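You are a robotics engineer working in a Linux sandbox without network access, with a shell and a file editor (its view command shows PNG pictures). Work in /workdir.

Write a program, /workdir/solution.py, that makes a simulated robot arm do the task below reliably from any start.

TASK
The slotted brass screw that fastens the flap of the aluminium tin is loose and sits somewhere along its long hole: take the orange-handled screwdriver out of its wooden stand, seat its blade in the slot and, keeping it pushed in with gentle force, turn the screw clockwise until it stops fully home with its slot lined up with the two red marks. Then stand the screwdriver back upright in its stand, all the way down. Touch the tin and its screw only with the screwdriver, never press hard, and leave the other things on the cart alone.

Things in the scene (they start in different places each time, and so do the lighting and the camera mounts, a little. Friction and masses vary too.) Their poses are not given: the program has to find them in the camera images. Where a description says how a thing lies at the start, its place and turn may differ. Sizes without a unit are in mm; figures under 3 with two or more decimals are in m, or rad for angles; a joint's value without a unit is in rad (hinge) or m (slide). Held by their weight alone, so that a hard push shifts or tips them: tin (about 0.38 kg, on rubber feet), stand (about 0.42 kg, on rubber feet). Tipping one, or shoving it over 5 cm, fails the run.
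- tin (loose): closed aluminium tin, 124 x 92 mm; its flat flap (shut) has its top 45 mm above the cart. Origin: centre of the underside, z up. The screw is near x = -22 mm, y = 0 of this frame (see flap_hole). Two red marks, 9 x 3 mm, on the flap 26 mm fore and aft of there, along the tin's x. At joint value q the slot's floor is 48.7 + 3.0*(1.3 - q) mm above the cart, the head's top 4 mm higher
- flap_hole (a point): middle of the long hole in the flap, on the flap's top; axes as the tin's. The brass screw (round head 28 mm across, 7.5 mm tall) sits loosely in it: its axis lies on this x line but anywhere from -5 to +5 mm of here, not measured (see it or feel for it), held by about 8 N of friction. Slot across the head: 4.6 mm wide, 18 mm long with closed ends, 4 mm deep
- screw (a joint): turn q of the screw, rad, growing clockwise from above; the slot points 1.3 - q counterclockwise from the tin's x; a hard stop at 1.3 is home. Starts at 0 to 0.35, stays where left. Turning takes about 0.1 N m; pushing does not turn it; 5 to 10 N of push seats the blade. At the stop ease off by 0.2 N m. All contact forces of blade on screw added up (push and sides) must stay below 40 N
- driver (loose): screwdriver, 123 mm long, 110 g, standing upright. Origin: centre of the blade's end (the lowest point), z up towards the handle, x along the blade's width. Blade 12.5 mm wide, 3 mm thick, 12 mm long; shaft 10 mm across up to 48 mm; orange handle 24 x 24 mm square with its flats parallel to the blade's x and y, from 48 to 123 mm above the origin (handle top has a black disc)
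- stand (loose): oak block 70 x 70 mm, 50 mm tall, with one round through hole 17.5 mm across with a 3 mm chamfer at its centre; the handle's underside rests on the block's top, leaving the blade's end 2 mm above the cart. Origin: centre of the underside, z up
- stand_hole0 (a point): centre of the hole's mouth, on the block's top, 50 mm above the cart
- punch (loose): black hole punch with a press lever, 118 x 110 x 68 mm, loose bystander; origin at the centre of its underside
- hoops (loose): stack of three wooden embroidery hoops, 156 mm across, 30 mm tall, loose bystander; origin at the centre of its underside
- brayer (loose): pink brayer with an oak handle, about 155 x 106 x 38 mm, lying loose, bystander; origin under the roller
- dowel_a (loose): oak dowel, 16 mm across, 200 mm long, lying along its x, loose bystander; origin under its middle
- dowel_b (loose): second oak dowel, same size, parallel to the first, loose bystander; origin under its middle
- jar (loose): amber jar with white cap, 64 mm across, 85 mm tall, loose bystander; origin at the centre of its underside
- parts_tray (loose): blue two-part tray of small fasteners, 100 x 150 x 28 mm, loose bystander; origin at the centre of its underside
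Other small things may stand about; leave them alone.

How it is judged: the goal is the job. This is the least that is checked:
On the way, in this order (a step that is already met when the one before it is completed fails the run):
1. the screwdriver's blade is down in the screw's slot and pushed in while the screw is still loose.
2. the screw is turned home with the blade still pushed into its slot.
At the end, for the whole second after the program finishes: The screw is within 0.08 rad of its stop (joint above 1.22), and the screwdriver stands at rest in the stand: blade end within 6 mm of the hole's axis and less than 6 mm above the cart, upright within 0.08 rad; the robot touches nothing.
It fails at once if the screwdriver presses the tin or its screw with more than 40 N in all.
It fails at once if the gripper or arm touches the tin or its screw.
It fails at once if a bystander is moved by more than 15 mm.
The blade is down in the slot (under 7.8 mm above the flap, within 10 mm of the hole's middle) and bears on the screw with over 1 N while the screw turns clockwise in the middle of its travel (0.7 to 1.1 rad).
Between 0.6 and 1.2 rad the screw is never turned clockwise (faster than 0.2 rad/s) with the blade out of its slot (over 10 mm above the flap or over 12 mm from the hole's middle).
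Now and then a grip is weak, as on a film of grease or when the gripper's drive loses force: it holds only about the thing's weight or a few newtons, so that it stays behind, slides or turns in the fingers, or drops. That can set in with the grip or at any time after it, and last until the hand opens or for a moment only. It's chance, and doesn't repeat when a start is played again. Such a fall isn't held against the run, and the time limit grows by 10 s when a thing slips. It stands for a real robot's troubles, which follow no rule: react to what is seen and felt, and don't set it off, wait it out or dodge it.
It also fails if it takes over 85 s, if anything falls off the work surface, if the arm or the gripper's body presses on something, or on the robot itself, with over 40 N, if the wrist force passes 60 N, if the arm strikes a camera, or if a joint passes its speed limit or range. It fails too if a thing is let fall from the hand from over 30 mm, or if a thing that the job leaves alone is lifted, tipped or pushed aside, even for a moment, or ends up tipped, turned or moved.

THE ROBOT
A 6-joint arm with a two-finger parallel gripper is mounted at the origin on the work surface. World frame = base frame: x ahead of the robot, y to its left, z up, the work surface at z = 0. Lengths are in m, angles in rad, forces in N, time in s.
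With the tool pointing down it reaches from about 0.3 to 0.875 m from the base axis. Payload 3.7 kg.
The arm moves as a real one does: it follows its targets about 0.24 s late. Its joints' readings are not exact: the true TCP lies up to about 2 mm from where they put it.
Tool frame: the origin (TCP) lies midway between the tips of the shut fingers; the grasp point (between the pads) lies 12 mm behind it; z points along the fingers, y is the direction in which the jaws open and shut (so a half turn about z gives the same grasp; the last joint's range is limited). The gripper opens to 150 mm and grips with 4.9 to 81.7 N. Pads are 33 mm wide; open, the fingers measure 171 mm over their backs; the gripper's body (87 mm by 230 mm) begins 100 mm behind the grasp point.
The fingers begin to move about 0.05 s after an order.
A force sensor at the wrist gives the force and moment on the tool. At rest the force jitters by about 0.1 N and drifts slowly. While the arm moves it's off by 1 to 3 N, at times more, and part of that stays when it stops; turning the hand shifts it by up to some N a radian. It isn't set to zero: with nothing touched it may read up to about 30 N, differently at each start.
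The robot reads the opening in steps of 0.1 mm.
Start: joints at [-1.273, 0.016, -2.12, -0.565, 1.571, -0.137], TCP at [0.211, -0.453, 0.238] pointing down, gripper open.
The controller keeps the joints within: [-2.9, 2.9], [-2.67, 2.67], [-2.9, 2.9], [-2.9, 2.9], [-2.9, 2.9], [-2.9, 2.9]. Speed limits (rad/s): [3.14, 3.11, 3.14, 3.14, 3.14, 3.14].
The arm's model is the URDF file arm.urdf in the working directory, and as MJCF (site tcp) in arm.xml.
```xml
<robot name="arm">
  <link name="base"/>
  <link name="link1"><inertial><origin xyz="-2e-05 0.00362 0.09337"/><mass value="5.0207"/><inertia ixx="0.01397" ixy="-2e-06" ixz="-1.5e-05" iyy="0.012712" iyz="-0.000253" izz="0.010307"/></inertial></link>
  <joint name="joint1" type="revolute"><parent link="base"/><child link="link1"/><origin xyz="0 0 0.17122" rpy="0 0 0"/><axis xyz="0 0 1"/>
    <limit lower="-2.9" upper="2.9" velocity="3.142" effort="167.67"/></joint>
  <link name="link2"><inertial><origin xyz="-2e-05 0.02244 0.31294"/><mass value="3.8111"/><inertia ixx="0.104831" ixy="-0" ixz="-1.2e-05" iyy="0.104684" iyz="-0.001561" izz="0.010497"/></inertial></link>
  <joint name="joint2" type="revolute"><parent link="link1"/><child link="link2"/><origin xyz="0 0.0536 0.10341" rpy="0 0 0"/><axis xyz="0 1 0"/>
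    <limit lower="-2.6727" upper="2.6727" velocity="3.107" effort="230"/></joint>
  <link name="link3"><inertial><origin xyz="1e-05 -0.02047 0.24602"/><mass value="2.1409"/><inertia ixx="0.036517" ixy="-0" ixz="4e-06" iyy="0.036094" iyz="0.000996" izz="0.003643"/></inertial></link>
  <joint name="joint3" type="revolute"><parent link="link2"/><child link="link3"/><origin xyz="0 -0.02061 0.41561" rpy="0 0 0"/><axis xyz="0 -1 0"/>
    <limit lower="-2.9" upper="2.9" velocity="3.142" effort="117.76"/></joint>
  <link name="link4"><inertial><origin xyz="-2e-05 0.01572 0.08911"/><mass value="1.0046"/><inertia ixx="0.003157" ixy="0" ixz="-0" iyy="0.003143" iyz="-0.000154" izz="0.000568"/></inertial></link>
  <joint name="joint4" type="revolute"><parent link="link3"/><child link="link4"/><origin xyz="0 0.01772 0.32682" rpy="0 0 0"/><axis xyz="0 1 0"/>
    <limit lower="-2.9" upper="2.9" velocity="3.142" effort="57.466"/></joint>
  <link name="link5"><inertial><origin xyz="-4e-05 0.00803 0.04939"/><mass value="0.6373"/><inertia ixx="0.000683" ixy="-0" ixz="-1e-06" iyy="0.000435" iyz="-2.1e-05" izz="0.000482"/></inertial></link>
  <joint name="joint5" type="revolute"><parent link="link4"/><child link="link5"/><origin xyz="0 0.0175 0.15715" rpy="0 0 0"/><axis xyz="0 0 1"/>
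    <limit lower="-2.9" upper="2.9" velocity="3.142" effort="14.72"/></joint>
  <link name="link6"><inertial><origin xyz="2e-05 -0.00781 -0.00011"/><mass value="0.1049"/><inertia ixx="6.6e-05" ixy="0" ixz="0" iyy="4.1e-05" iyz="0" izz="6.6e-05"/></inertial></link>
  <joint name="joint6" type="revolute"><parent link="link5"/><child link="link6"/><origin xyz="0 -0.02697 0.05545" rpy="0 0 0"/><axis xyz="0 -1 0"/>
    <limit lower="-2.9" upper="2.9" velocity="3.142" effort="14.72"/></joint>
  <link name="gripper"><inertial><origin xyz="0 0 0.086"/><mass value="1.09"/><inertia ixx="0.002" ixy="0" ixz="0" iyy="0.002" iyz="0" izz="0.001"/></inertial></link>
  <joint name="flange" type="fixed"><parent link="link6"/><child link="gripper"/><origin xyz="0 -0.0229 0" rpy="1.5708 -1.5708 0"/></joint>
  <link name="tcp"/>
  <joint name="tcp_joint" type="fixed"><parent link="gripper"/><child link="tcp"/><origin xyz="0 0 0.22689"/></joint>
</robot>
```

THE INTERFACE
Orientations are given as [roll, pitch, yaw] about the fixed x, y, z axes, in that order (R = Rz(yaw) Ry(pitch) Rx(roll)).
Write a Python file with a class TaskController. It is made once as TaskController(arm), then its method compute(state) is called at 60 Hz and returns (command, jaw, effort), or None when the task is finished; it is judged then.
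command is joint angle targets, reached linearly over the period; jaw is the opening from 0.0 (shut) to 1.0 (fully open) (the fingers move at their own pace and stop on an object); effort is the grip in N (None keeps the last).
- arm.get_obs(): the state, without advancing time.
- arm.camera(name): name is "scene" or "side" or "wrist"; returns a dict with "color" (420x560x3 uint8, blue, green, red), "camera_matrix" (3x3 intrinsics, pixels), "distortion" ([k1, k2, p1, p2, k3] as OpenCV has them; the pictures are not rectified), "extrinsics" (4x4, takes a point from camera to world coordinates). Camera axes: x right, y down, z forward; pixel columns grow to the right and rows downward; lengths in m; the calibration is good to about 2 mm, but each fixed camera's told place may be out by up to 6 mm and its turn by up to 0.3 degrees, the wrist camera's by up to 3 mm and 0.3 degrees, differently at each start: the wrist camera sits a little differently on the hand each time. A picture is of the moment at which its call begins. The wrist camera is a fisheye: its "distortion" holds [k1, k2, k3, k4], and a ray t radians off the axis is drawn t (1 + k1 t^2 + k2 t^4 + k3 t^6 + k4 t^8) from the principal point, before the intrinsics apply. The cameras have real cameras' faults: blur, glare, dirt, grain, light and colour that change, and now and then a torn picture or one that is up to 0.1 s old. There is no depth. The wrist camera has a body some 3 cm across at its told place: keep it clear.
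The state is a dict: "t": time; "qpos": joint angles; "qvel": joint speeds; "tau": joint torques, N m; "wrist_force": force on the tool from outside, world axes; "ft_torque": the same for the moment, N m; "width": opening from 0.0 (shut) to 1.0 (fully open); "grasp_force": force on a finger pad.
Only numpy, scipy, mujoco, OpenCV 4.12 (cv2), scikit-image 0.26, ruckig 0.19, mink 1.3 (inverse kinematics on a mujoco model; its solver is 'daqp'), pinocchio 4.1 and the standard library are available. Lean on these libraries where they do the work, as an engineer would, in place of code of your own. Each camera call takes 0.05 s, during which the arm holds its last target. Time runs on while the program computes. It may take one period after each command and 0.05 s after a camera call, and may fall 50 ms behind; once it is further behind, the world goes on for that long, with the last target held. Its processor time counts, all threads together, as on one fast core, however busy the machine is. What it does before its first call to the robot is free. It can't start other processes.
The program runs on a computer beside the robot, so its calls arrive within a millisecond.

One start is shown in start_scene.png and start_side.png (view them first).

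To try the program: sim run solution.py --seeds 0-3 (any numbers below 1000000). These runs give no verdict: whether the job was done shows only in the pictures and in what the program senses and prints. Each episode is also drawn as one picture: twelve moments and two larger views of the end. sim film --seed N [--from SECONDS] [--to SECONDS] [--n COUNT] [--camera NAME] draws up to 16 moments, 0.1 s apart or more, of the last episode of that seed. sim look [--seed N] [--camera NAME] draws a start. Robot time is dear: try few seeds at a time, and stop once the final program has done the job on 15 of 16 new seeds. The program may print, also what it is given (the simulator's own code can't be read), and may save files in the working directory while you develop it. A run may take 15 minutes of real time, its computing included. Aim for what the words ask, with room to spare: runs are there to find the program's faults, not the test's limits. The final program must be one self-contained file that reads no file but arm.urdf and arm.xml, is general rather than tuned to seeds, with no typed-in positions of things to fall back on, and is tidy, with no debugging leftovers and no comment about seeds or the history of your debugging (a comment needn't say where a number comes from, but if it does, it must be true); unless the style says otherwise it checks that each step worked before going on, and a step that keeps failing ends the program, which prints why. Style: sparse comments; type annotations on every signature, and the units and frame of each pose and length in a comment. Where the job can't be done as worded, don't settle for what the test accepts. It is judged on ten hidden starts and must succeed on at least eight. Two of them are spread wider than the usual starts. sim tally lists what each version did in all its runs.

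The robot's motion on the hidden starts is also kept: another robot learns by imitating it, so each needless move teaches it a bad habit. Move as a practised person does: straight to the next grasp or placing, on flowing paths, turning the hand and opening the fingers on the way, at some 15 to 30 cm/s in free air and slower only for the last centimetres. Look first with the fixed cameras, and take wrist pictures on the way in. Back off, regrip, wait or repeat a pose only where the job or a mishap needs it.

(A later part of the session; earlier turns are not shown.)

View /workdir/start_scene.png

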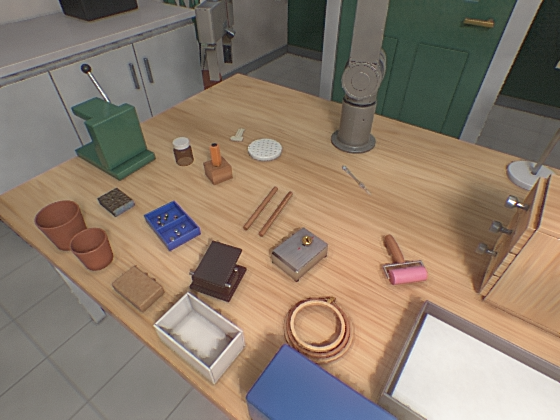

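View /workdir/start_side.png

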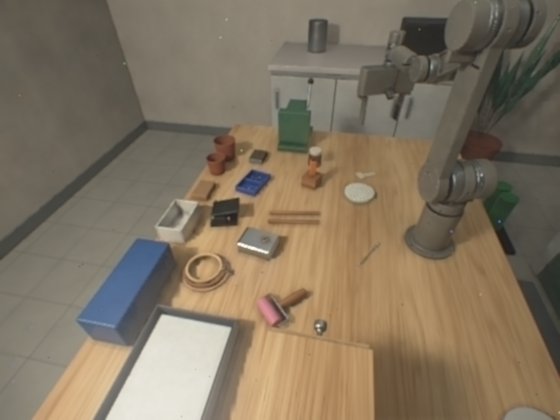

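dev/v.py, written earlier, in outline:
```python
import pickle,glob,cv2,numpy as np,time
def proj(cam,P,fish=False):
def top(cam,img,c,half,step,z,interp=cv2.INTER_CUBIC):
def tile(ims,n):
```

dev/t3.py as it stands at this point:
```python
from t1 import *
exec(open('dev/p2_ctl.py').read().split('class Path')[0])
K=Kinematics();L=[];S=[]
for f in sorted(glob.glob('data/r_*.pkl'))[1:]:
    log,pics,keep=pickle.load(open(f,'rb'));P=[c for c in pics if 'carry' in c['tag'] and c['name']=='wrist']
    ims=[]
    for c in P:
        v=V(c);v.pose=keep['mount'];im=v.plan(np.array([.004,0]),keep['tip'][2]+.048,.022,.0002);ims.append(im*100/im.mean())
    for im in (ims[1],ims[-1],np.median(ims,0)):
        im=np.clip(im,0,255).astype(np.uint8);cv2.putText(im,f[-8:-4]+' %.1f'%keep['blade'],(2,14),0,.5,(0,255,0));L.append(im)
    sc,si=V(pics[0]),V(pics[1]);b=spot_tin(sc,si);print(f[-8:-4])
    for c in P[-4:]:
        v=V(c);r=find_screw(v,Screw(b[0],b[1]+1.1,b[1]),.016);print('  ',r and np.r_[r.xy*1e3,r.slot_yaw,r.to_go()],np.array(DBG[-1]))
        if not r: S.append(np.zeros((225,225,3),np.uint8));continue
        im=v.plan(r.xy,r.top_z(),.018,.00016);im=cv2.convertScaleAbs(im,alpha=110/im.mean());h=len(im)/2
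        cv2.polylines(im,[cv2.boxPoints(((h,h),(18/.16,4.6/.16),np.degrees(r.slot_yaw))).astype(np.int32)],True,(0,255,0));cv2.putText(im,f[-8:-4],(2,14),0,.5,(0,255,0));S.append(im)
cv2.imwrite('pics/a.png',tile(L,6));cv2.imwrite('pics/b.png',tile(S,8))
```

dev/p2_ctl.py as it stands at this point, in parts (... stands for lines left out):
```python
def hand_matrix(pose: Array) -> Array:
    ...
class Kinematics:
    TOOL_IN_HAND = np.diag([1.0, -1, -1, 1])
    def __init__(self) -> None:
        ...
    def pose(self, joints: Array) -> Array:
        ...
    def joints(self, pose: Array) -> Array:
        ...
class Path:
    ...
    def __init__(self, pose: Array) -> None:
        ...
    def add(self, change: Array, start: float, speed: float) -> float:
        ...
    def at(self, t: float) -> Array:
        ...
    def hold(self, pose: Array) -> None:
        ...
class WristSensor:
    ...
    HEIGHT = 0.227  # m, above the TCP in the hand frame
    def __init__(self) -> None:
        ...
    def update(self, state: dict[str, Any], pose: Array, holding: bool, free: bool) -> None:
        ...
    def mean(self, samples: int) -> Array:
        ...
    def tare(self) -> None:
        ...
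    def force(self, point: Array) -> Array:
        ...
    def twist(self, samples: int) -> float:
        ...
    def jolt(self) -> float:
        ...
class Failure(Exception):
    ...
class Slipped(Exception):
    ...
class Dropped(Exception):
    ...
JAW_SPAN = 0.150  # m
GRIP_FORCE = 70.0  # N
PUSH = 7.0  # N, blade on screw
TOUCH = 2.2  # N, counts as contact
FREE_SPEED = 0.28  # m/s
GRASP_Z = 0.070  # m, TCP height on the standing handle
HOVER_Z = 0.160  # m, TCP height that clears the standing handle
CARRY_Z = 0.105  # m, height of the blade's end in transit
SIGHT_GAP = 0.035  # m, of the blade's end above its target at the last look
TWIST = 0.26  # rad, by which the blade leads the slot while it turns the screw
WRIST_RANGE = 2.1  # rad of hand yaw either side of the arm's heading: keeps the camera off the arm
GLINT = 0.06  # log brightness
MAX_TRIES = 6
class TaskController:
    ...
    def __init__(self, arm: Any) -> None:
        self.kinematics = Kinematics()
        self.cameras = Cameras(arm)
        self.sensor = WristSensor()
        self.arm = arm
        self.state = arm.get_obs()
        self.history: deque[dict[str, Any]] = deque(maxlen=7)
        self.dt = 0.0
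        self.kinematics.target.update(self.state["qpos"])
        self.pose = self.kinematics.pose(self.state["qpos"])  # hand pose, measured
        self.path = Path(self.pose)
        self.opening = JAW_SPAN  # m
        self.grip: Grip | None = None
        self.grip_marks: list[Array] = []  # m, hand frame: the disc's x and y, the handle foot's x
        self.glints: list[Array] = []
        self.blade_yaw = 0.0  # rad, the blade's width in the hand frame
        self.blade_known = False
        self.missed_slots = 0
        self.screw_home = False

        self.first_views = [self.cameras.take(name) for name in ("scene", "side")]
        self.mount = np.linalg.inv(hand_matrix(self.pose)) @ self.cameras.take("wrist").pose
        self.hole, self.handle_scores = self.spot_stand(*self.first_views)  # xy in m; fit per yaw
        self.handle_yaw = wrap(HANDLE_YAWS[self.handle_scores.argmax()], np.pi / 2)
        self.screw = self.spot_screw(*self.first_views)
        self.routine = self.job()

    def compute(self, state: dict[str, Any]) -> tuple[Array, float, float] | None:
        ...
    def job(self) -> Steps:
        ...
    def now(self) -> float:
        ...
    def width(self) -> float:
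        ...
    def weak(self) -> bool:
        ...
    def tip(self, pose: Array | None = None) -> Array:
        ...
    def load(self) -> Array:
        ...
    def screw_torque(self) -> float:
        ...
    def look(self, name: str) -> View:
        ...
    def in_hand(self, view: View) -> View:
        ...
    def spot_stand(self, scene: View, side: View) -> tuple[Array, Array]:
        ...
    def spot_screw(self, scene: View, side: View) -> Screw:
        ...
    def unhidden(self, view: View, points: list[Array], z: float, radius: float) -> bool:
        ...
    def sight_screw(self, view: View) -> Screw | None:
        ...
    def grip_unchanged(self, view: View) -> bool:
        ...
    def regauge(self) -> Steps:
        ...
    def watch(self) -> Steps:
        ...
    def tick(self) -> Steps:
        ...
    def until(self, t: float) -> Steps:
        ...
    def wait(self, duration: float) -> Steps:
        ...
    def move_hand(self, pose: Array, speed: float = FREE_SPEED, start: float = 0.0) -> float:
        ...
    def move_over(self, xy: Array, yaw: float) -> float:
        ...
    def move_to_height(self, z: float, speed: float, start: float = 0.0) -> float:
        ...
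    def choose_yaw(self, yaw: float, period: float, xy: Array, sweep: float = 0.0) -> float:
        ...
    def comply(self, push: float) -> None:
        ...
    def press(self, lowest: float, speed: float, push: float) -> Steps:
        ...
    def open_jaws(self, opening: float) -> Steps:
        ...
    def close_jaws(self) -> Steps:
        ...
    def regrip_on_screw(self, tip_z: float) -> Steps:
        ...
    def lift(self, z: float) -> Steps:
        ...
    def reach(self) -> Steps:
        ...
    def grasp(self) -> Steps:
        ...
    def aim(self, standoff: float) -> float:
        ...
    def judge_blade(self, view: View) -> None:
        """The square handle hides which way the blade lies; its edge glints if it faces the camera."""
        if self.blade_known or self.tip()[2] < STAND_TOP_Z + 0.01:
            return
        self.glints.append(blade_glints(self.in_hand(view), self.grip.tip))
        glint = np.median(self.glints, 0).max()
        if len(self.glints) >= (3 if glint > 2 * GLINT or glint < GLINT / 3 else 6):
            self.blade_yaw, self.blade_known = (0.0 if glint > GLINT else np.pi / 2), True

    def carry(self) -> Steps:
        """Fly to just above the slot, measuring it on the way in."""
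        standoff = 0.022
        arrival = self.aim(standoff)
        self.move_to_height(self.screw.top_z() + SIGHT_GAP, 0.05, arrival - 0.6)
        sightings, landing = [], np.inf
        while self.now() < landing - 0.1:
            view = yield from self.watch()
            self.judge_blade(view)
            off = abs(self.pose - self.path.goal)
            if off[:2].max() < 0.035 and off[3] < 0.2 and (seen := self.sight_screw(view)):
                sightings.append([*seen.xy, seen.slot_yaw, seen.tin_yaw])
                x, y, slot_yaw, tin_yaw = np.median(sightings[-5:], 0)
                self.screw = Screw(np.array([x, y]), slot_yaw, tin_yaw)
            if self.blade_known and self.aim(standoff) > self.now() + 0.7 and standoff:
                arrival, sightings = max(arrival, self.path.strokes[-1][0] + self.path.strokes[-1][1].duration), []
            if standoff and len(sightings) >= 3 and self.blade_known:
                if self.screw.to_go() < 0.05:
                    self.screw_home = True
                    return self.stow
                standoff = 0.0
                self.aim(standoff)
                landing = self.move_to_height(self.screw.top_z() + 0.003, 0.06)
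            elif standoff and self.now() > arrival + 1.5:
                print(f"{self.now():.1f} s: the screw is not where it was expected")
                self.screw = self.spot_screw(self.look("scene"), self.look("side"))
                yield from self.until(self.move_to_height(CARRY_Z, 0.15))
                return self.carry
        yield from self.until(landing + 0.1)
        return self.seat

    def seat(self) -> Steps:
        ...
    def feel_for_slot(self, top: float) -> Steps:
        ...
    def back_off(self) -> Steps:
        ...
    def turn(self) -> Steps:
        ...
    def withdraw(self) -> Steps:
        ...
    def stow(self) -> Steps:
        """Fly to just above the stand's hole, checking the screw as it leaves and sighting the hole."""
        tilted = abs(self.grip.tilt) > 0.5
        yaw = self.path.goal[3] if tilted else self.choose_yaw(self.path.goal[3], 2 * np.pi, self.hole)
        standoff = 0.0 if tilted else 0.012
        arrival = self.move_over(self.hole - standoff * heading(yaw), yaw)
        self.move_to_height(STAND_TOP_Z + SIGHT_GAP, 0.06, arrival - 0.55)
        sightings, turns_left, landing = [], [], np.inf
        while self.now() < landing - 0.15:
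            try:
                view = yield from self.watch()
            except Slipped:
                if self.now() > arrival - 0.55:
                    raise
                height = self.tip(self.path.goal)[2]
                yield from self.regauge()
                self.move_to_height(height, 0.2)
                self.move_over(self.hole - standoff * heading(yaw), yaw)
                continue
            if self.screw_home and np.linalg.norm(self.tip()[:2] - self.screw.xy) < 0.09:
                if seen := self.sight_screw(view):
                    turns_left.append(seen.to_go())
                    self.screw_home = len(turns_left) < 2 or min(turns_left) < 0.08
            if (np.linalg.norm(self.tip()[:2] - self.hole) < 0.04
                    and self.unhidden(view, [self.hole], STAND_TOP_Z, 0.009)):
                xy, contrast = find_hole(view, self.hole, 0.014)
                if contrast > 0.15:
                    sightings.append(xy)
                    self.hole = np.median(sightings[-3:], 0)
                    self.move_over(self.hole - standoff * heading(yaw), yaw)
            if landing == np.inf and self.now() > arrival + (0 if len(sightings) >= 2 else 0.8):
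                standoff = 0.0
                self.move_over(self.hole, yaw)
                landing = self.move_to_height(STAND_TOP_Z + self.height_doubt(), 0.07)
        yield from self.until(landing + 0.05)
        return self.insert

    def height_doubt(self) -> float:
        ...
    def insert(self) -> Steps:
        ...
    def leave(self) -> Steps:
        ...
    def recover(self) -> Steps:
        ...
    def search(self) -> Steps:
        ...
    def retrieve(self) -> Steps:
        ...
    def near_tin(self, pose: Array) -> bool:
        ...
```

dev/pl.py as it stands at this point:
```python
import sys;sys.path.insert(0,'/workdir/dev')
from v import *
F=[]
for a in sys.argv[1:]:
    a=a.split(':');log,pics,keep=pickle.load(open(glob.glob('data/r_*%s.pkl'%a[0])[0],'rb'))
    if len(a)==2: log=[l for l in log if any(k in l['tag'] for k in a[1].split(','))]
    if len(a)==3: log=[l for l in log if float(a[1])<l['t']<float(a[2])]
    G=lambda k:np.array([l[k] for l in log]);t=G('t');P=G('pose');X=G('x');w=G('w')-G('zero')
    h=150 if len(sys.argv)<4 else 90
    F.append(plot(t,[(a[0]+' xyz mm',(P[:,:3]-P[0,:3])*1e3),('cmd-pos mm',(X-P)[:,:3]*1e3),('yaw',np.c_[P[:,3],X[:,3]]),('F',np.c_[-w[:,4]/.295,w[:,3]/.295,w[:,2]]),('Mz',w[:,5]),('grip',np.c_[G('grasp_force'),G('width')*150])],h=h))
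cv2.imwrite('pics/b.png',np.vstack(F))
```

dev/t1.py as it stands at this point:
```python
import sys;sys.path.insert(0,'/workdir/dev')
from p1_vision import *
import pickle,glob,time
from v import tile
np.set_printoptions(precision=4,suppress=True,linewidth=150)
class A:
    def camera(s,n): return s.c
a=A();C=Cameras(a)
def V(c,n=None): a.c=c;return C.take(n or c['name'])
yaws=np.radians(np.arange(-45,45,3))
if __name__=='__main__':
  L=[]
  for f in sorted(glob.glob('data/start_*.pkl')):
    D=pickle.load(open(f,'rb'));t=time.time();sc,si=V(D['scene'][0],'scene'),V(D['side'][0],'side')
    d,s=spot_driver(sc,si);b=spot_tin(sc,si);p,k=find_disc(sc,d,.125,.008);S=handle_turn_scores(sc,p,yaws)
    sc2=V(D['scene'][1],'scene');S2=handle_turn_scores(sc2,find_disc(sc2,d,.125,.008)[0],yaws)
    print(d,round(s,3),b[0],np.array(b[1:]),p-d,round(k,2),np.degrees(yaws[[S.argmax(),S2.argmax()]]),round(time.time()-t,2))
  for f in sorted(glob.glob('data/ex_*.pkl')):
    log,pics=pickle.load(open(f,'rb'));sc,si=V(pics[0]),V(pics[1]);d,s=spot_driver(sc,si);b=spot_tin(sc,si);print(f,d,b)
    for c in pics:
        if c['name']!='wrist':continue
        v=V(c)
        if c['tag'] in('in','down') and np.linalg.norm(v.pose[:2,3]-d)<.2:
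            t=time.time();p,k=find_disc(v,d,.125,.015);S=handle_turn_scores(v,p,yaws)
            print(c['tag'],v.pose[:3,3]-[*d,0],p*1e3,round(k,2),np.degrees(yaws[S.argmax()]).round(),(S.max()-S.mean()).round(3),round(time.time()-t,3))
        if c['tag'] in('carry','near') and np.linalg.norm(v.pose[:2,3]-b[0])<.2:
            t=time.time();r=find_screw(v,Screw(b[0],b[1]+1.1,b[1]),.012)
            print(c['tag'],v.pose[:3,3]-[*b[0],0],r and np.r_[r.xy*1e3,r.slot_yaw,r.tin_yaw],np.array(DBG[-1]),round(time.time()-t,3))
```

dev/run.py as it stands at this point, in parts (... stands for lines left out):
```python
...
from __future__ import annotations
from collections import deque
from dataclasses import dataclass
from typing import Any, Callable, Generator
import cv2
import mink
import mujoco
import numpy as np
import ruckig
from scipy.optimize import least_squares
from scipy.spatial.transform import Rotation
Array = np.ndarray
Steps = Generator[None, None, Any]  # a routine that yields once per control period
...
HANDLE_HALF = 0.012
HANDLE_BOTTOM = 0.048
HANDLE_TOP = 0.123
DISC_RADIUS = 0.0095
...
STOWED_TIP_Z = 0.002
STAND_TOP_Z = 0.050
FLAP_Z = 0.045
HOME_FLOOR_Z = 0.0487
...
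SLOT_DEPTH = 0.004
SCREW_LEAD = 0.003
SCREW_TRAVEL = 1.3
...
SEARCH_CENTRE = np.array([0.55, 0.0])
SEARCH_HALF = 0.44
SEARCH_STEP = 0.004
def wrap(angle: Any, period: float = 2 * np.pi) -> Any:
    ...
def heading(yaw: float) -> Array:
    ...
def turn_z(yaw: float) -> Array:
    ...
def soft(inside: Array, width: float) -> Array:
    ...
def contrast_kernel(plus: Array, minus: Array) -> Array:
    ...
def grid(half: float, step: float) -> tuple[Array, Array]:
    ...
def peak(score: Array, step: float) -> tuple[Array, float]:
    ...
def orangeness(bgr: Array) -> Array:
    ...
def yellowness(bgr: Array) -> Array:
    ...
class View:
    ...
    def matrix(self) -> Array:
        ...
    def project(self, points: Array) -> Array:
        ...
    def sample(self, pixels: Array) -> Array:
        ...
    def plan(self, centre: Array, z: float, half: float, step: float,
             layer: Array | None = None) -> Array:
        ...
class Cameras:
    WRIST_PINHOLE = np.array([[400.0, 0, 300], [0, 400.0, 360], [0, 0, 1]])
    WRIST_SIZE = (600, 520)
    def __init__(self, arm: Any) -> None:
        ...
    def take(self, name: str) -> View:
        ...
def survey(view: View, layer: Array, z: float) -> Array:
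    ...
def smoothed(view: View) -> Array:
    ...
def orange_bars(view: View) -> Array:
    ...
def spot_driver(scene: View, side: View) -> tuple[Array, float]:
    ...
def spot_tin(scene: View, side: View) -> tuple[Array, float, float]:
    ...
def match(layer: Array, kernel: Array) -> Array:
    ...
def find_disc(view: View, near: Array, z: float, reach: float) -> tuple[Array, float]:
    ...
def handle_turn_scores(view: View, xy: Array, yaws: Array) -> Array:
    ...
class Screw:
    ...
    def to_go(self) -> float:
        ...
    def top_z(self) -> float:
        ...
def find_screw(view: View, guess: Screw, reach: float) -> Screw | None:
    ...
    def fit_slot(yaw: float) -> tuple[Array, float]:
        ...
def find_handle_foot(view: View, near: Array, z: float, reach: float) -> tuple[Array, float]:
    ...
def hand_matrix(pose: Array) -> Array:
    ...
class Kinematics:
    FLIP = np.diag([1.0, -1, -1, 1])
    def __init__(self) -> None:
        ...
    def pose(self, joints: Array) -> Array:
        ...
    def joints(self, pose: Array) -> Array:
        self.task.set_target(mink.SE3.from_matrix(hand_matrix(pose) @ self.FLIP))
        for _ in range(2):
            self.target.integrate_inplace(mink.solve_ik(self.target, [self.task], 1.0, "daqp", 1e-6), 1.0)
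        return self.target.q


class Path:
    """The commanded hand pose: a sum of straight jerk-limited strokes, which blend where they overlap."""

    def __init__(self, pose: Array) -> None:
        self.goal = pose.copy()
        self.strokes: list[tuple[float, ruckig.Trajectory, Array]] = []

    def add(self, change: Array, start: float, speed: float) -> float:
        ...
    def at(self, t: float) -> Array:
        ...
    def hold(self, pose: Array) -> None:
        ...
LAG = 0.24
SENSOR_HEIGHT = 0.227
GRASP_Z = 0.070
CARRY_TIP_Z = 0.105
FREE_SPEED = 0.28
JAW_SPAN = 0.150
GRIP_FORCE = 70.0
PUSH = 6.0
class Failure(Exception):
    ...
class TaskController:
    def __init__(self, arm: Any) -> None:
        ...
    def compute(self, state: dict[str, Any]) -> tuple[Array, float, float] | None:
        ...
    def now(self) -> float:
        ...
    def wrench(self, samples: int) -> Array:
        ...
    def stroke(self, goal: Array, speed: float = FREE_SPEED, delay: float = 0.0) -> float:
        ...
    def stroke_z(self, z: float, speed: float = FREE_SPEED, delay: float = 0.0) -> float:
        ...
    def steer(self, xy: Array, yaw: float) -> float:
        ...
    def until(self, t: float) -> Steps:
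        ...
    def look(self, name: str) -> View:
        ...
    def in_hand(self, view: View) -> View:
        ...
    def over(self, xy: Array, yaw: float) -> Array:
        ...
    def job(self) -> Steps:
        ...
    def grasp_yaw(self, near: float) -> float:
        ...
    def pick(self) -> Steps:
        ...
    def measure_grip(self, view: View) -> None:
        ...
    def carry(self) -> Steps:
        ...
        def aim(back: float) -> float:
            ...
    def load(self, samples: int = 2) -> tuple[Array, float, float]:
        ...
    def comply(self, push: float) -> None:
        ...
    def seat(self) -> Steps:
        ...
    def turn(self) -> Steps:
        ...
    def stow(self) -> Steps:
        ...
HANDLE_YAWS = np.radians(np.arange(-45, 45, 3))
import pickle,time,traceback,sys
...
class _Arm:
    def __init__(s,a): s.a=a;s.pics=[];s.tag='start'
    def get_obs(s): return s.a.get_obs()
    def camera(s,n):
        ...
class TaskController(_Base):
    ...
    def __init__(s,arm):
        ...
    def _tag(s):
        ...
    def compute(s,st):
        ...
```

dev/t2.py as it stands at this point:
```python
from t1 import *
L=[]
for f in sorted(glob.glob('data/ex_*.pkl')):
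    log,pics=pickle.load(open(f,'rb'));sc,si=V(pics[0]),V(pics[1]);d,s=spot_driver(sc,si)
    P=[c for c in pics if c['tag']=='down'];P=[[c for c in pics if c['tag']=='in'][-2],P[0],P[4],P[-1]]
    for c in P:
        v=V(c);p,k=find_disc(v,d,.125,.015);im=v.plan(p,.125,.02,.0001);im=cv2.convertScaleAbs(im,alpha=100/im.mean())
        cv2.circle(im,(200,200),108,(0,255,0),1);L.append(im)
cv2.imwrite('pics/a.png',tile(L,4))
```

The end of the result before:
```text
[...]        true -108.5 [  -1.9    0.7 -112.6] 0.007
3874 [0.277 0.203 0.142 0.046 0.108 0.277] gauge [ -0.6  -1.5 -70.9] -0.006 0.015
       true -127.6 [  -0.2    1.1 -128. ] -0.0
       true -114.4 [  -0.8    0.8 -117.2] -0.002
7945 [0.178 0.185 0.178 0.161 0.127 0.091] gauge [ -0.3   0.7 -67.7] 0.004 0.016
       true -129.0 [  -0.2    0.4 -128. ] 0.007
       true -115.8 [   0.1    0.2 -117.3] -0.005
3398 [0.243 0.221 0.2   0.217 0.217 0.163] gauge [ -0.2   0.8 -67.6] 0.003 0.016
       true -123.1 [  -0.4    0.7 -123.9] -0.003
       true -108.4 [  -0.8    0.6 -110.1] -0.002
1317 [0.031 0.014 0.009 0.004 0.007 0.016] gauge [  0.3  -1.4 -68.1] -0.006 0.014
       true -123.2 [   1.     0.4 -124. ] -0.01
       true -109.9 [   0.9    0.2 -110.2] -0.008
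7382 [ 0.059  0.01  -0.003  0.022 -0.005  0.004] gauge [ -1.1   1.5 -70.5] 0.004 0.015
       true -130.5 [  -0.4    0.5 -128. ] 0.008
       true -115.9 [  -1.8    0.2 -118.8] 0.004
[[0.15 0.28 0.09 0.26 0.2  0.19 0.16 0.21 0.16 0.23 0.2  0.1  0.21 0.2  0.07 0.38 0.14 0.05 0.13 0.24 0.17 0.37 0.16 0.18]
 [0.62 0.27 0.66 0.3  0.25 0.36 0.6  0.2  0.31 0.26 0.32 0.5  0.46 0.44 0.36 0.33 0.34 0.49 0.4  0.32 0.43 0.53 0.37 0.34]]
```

```bash
cd /workdir; python3 - <<'E'
s=open('dev/p2_ctl.py').read()
a=s.index("            view = yield from self.watch()\n            self.judge_blade");b=s.index("            if standoff and len(sightings) >= 3")
s=s[:a]+'''            view = yield from self.watch()
            assumed = self.blade_yaw
            self.judge_blade(view)
            off = abs(self.pose - self.path.goal)
            if self.blade_yaw != assumed:
                arrival, sightings = max(arrival, self.aim(standoff)), []
            elif off[:2].max() < 0.035 and off[3] < 0.2 and (seen := self.sight_screw(view)):
                sightings.append([*seen.xy, seen.slot_yaw, seen.tin_yaw])
                x, y, slot_yaw, tin_yaw = np.median(sightings[-5:], 0)
                self.screw = Screw(np.array([x, y]), slot_yaw, tin_yaw)
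                self.aim(standoff)
'''+s[b:]
s=s.replace("(3 if glint > 2 * GLINT or glint < GLINT / 3 else 6)","(2 if glint > 2.5 * GLINT or glint < GLINT / 3 else 5)")
s=s.replace("        self.screw_home = False\n\n","        self.screw_home = False\n        self.fallen = np.zeros(5)  # as spot_fallen returns it\n\n")
open('dev/p2_ctl.py','w').write(s)
E
cat > dev/p3_log.py <<'E'

import pickle,time,traceback,sys
np.set_printoptions(precision=2,suppress=True,linewidth=150,legacy='1.25')
class _Arm:
    def __init__(s,a): s.a=a;s.pics=[];s.tag='start'
    def get_obs(s): return s.a.get_obs()
    def camera(s,n):
        o=s.a.get_obs();c=s.a.camera(n);s.pics.append(dict(c,name=n,t=o['t'],q=o['qpos'],tag=s.tag));return c
_Base=TaskController
class TaskController(_Base):
    def __init__(s,arm):
        s._a=_Arm(arm);s._log=[];s._d=0;s._step='';s._seq=[];super().__init__(s._a);s._id='%d'%(time.time_ns()//1000%10**10);s._f0=np.linalg.norm(s.state['wrist_force'])
    def _tag(s):
        g=s.routine;n=[]
        while g is not None and hasattr(g,'gi_code'): n.append(g.gi_code.co_name);g=g.gi_yieldfrom
        return '/'.join(n[1:])
    def _dump(s):
        keep={k:v for k,v in vars(s).items() if isinstance(v,(np.ndarray,float,bool))}
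        pickle.dump((s._log,s._a.pics,keep),open('/workdir/data/s_%s.pkl'%s._id,'wb'));print('LOG',s._id,' '.join(s._seq))
    def compute(s,st):
        try: r=super().compute(st)
        except Exception: traceback.print_exc(file=sys.stdout);r=None
        s._a.tag=s._tag();step=s._a.tag.split('/')[0]
        if step!=s._step:
            s._seq.append('%s@%.1f'%(step,st['t']))
            if step=='turn': print(' seated: depth %.1f togo %.2f graspyaw %.2f blade %.1f glint %.2f n%d tip'%((s.screw.top_z()-s.tip()[2])*1e3,s.screw.to_go(),s.handle_yaw,s.blade_yaw,np.median(s.glints,0).max(),len(s.glints)),s.grip.tip*1e3,s.screw.xy)
            if s._step=='turn':
                L=[l for l in s._log if l['tag'].startswith('turn') and 'until' not in l['tag']][-400:];F=np.array([l['F'] for l in L]);T=np.array([l['T'] for l in L])
                print(' turned: home',s.screw_home,'left %.3f'%s.screw.to_go(),'past %.3f'%wrap(s.screw.tin_yaw-s.blade_yaw-L[-1]['pose'][3],np.pi),'push',np.percentile(F[:,2],[0,10,50,100]),'side %.1f'%np.linalg.norm(F[:,:2],axis=1).max(),'T med %.3f max %.3f'%(np.median(T),max(l['T'] for l in s._log[-60:] if 'turn' in l['tag'])))
            s._step=step
        s._log.append(dict(st,pose=s.pose.copy(),x=s.path.at(s.now()).copy(),F=s.load(),T=s.screw_torque() if len(s.history)>3 else 0,tag=s._a.tag,tip=s.tip()))
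        if r is None or (not s._d and (st['t']>84 or abs(s._log[-1]['F'][2])>35)):
            s._d=1;s._dump()
        return r
E
cat > dev/mk.sh <<'E'
cd /workdir; cat dev/p1_vision.py dev/p2_ctl.py > solution.py; cat solution.py dev/p3_log.py $1 > dev/run.py
E
cat > dev/pl.py <<'E'
import sys;sys.path.insert(0,'/workdir/dev')
from v import *
F=[]
for a in sys.argv[1:]:
    a=a.split(':');log,pics,keep=pickle.load(open(glob.glob('data/s_*%s.pkl'%a[0])[0],'rb'))
    if len(a)==2: log=[l for l in log if any(k in l['tag'] for k in a[1].split(','))]
    if len(a)==3: log=[l for l in log if float(a[1])<l['t']<float(a[2])]
    G=lambda k:np.array([l[k] for l in log]);t=G('t');P=G('pose');X=G('x');V=np.gradient(P[:,:3],t,axis=0)
    h=170 if len(sys.argv)<3 else 100
    F.append(plot(t,[(a[0]+' tip z mm',G('tip')[:,2]*1e3),('speed xy, z',np.c_[np.linalg.norm(V[:,:2],axis=1),V[:,2]]),('yaw',P[:,3:]),('F',np.clip(G('F'),-15,40)),('T',np.clip(G('T'),-.05,.25)),('grip',np.c_[G('grasp_force'),G('width')*150])],h=h))
cv2.imwrite('pics/b.png',np.vstack(F))
E
sh dev/mk.sh; sim run dev/run.py --seeds 1-4
```

```text
seed 1: ran (24.17 s, 0.13 s of it while the program computed)
  peaks (forces smoothed over 0.04 s; joint_speed as a share of its limit): {'wrist_N': 13.81, 'joint_speed': 0.53}
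  printed:
     seated: depth 3.7 togo 1.19 graspyaw -0.05 blade 0.0 glint 0.47 n2 tip [ -0.42   1.96 -68.66] [ 0.43 -0.11]
     turned: home True left 0.000 past 0.306 push [-0.8   1.98  6.58 13.37] side 7.1 T med 0.094 max 0.153
    22.8 s: the screw is home and the screwdriver is back in its stand.
    LOG 601239682 reach@0.2 grasp@5.1 carry@6.2 seat@9.7 turn@11.4 withdraw@15.1 stow@15.6 insert@18.7 leave@21.7 @22.7
seed 2: ran (21.13 s, 0.12 s of it while the program computed)
  peaks (forces smoothed over 0.04 s; joint_speed as a share of its limit): {'wrist_N': 9.27, 'joint_speed': 0.24}
  printed:
     seated: depth 4.1 togo 1.16 graspyaw -0.16 blade 0.0 glint 0.29 n2 tip [ -0.42  -0.97 -68.66] [0.58 0.13]
     turned: home True left -0.000 past 0.292 push [4.49 5.44 6.37 7.64] side 3.8 T med 0.089 max 0.144
    19.8 s: the screw is home and the screwdriver is back in its stand.
    LOG 601148112 reach@0.2 grasp@3.9 carry@5.0 seat@7.8 turn@9.4 withdraw@13.0 stow@13.6 insert@16.2 leave@18.7 @19.7
seed 3: stopped at 39.38 s: the program stopped with an error, or used up its computing time (39.38 s, 0.25 s of it while the program computed)
  peaks (forces smoothed over 0.04 s; joint_speed as a share of its limit): {'wrist_N': 12.46, 'joint_speed': 0.45}
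  printed:
    Traceback (most recent call last):
      File "/workdir/dev/run.py", line 1191, in compute
        s._d=1;s._dump()
               ~~~~~~~^^
      File "/workdir/dev/run.py", line 1177, in _dump
        pickle.dump((s._log,s._a.pics,keep),open('/workdir/data/s_%s.pkl'%s._id,'wb'));print('LOG',s._id,' '.join(s._seq))
        ~~~~~~~~~~~^^^^^^^^^^^^^^^^^^^^^^^^^^^^^^^^^^^^^^^^^^^^^^^^^^^^^^^^^^^^^^^^^^^
    OSError: [Errno 27] File too large
    9.7 s: the screw is not where it was expected
    12.6 s: the screw is not where it was expected
    14.3 s, carry: the screwdriver has shifted in the fingers
    19.5 s: the blade has missed the hole
    23.3 s: the blade has missed the hole
    27.2 s: the blade has missed the hole
    31.0 s: the blade has missed the hole
    34.8 s: the blade has missed the hole
    38.6 s: the blade has missed the hole
    Stopped: the step 'stow' keeps failing.
seed 4: ran (20.35 s, 0.17 s of it while the program computed)
  peaks (forces smoothed over 0.04 s; joint_speed as a share of its limit): {'wrist_N': 9.62, 'joint_speed': 0.24}
  printed:
     seated: depth 4.0 togo 0.94 graspyaw 0.16 blade 0.0 glint 0.41 n2 tip [ -0.31  -0.63 -68.64] [0.49 0.12]
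     turned: home True left 0.000 past 0.305 push [3.29 4.29 6.52 8.66] side 5.0 T med 0.094 max 0.154
    18.9 s: the screw is home and the screwdriver is back in its stand.
    LOG 601190542 reach@0.2 grasp@4.0 carry@5.1 seat@7.7 turn@9.2 withdraw@12.6 stow@13.1 insert@15.4 leave@17.9 @18.9
seed 1 drawn, picture: /workdir/pics/film_43_1.png
seed 2 drawn, picture: /workdir/pics/film_43_2.png
seed 3 drawn, picture: /workdir/pics/film_43_3.png
seed 4 drawn, picture: /workdir/pics/film_43_4.png
4 run
```

```bash
cd /workdir; wc -l dev/p[12]*; ls -la data/s_*; rm $(find data -name 's_*' -size +60M); sed -i "s/s.pics.append(dict(c,name=n/s.pics.append(dict(c,color=c['color'] if n!='wrist' else c['color'][90:290,160:400].copy(),name=n/" dev/p3_log.py; sed -i "s/^def V(c,n=None): a.c=c;return/def V(c,n=None):\n    if c['color'].shape[0]<300:\n        im=np.zeros((420,560,3),np.uint8);im[90:290,160:400]=c['color'];c=dict(c,color=im)\n    a.c=c;return/" dev/t1.py; sim film --seed 3 --from 5 --to 21 --n 16; python3 dev/pl.py 9682
```

View /workdir/pics/film_43_3.png

View /workdir/pics/b.png

```text
  421 dev/p1_vision.py
  737 dev/p2_ctl.py
 1158 total
-rw-r--r-- 1 agent agent 44467669 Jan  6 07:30 data/s_601148112.pkl
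-rw-r--r-- 1 agent agent 40912853 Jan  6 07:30 data/s_601190542.pkl
-rw-r--r-- 1 agent agent 50224814 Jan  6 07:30 data/s_601239682.pkl
-rw-r--r-- 1 agent agent 67108864 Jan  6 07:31 data/s_601253372.pkl
picture: /workdir/pics/part_2_3.png
```

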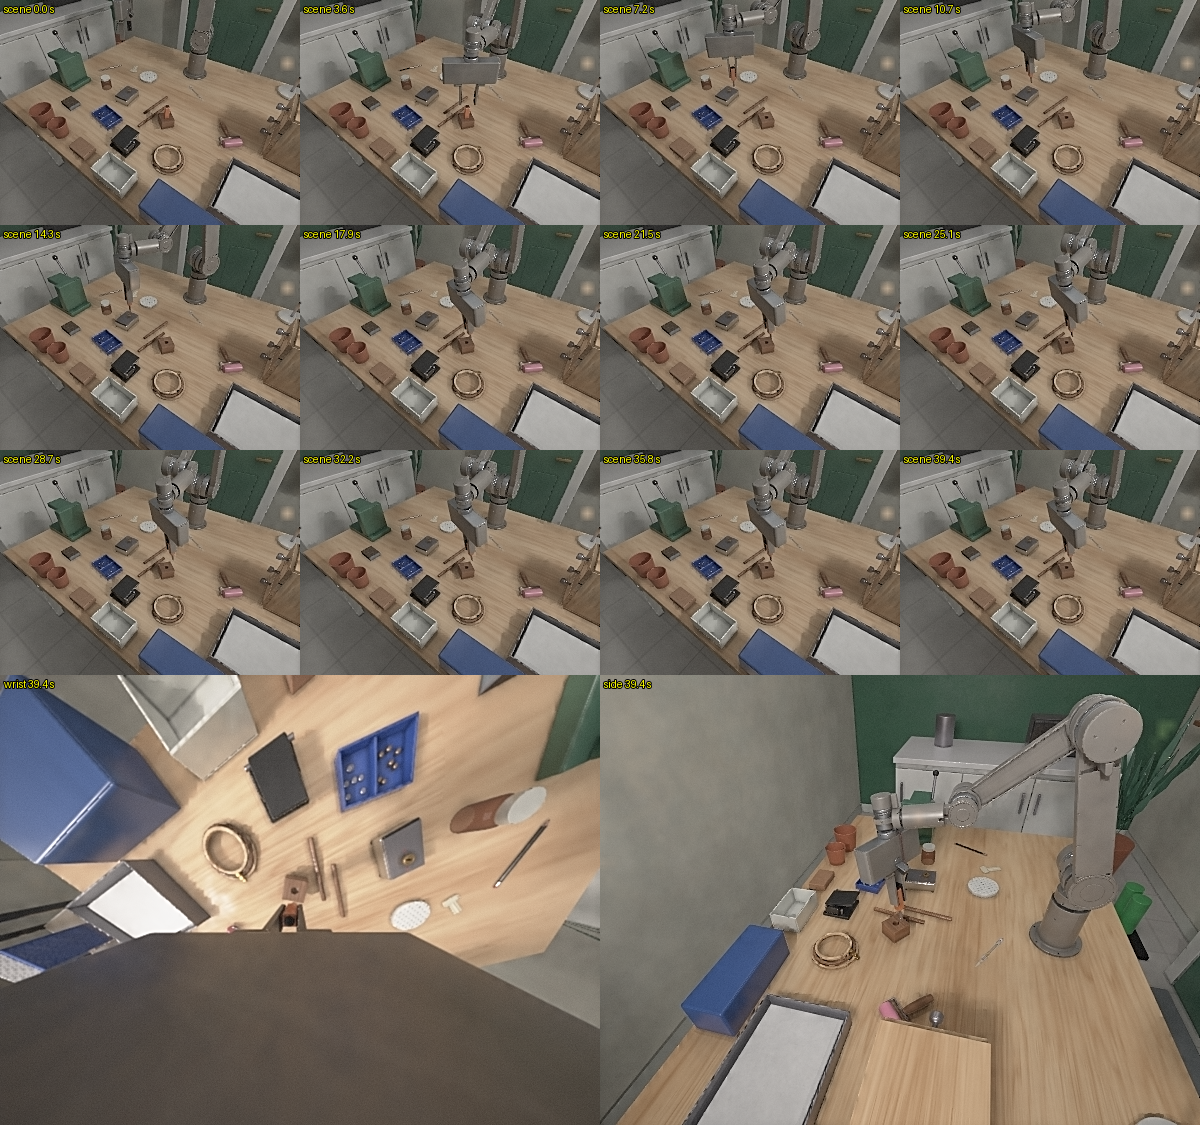

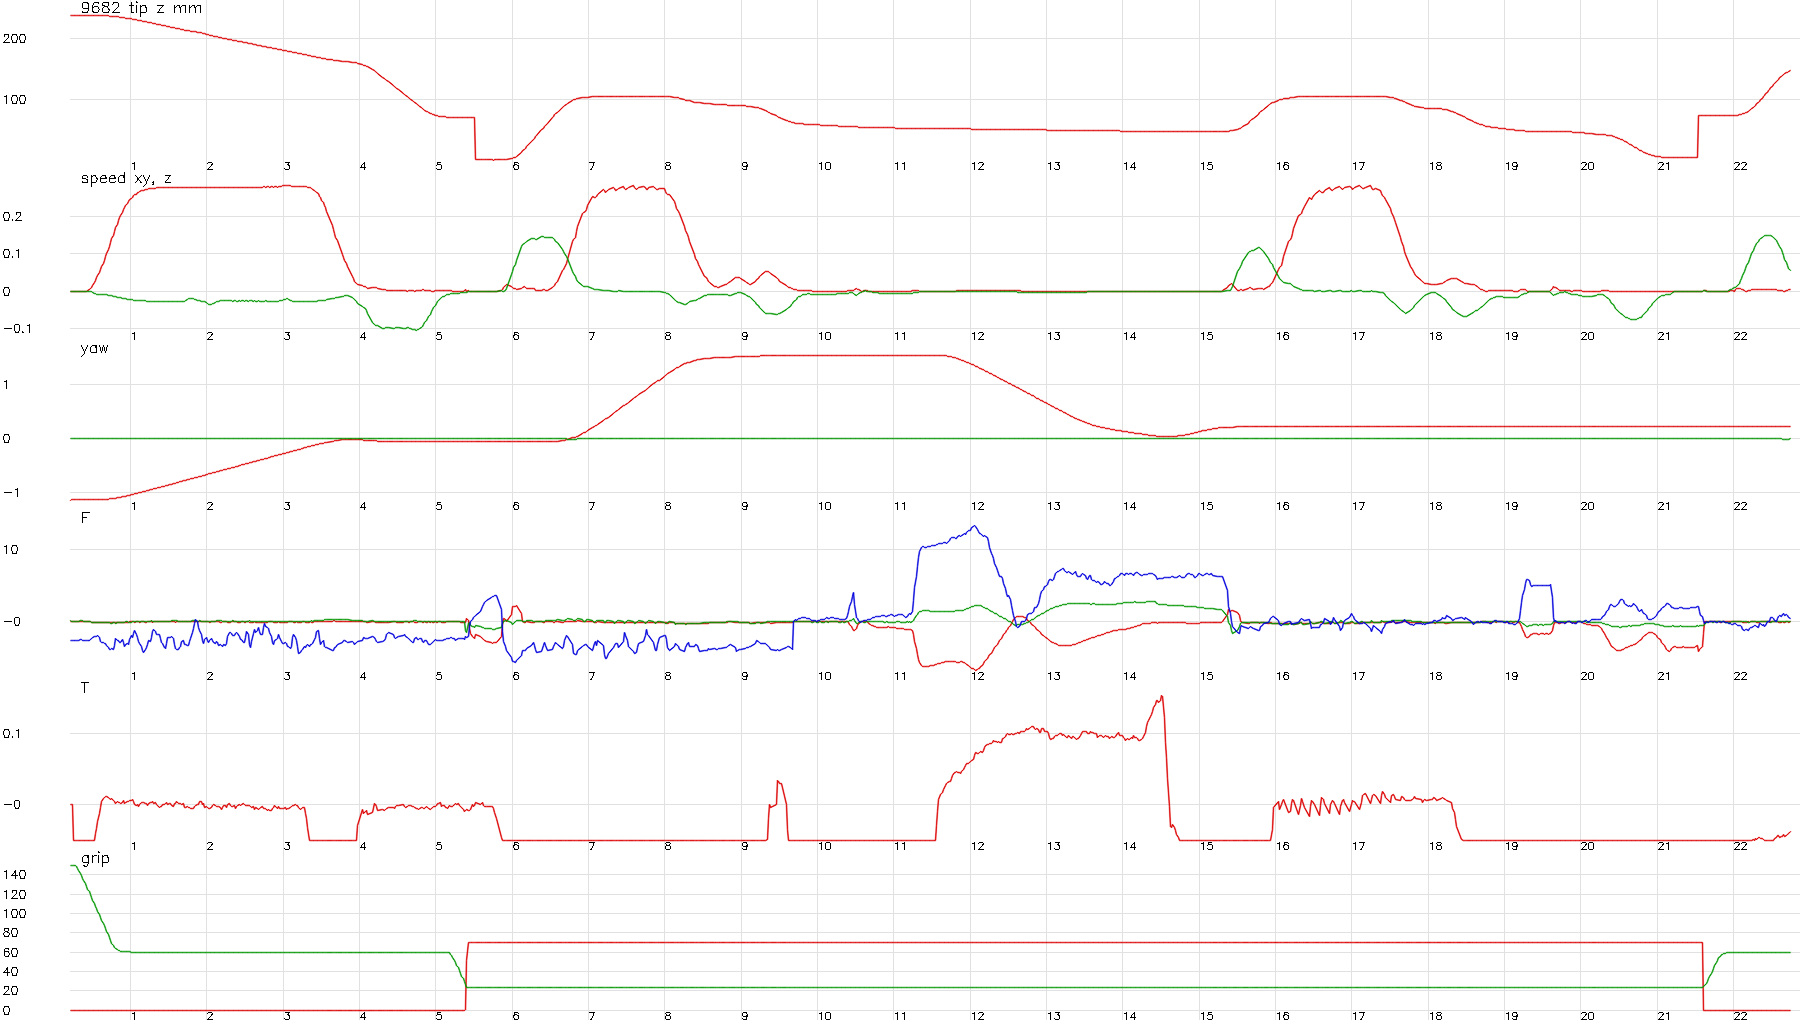

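```bash
cd /workdir; sh dev/mk.sh; sim run dev/run.py --seeds 3; cat > dev/t7.py <<'E'
from t1 import *
exec(open('dev/p2_ctl.py').read().split('class Path')[0]);K=Kinematics();L=[]
for a in sys.argv[2:]:
    log,pics,keep=pickle.load(open(glob.glob('data/s_*%s.pkl'%a)[0],'rb'))
    sc,si=V(pics[0]),V(pics[1]);b=spot_tin(sc,si);print(a,b);n=0
    h0=find_disc(V([c for c in pics if 'reach' in c['tag']][2]),spot_driver(sc,si),.125,.018)[0]
    for c in pics:
        p=K.pose(c['q'])
        if c['name']!='wrist' or n>=12:continue
        if sys.argv[1]=='h' and 'stow' in c['tag'] and np.linalg.norm(p[:2]-h0)<.04:
            v=V(c);h,k=find_hole(v,h0,.014);print('  %.1f'%c['t'],((p[:2]-h0)*1e3).round(),((h-h0)*1e3).round(1),round(k,2));n+=1
            im=v.plan(h,.048,.022,.0003);im=cv2.convertScaleAbs(im,alpha=110/im.mean());cv2.circle(im,(73,73),29,(0,255,0));L.append(im)
        if sys.argv[1]=='s' and 'carry' in c['tag'] and np.linalg.norm(p[:2]-b[0])<.06:
            v=V(c);r=find_screw(v,Screw(b[0],b[1]+1.12,b[1]),.018);print('  %.1f'%c['t'],p,r);n+=1
            im=v.plan(b[0],.05,.044,.0006);L.append(cv2.convertScaleAbs(im,alpha=110/im.mean()))
    while len(L)%12:L.append(L[0]*0)
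cv2.imwrite('pics/a.png',tile(L,12))
E
python3 dev/t7.py h 9682 8112 0542
```

View /workdir/pics/a.png

```text
seed 3: ran (27.51 s, 0.21 s of it while the program computed)
  peaks (forces smoothed over 0.04 s; joint_speed as a share of its limit): {'wrist_N': 11.12, 'joint_speed': 0.45}
  printed:
    9.6 s: the screw is not where it was expected
    12.0 s: the screw is not where it was expected
     seated: depth 4.1 togo 1.04 graspyaw 0.84 blade 1.6 glint -0.01 n4 tip [ -0.15  -0.3  -68.63] [ 0.49 -0.21]
     turned: home True left 0.000 past 0.303 push [4.12 4.68 6.04 8.39] side 4.0 T med 0.088 max 0.143
    26.2 s: the screw is home and the screwdriver is back in its stand.
    LOG 705327544 reach@0.2 grasp@4.5 carry@5.6 seat@14.0 turn@15.6 withdraw@19.0 stow@19.7 insert@22.7 leave@25.2 @26.2
seed 3 drawn, picture: /workdir/pics/film_44_3.png
1 run
9682 (array([ 0.4394, -0.1053]), np.float64(0.39269908169872814))
  17.7 [-18. -18.] [1.9 0.8] 0.22
  17.8 [-14. -10.] [1.6 1.3] 0.22
  18.0 [-12.  -7.] [2.9 0.5] 0.22
  18.1 [-10.  -5.] [2.2 0.7] 0.23
  18.2 [-8. -4.] [3.1 0.2] 0.21
  18.4 [-3. -3.] [2.9 0.4] 0.21
  18.5 [ 0. -2.] [2.2 1.2] 0.24
8112 (array([0.5827, 0.1359]), np.float64(-0.39269908169872103))
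  15.2 [-10.  32.] [-0.8  1.5] 0.25
  15.4 [-10.  17.] [-1.1  0.9] 0.25
  15.5 [-10.  11.] [-0.4  1.2] 0.27
  15.6 [-10.   9.] [-0.6  1. ] 0.26
  15.8 [-9.  7.] [-0.6  0.9] 0.28
  15.9 [-6.  5.] [-0.1  0.6] 0.25
  16.0 [-2.  3.] [-0.   0.7] 0.26
0542 (array([0.4844, 0.1193]), np.float64(-0.39269908169872103))
  14.4 [-15.  26.] [0.6 0.4] 0.23
  14.5 [-12.  14.] [1.  0.2] 0.23
  14.7 [-11.  10.] [ 0.9 -0.4] 0.22
  14.8 [-10.   8.] [ 0.8 -0.4] 0.22
  14.9 [-8.  6.] [ 1.4 -0.5] 0.24
  15.1 [-4.  4.] [ 0.9 -0.3] 0.21
  15.2 [-1.  2.] [ 0.9 -0.5] 0.26
```

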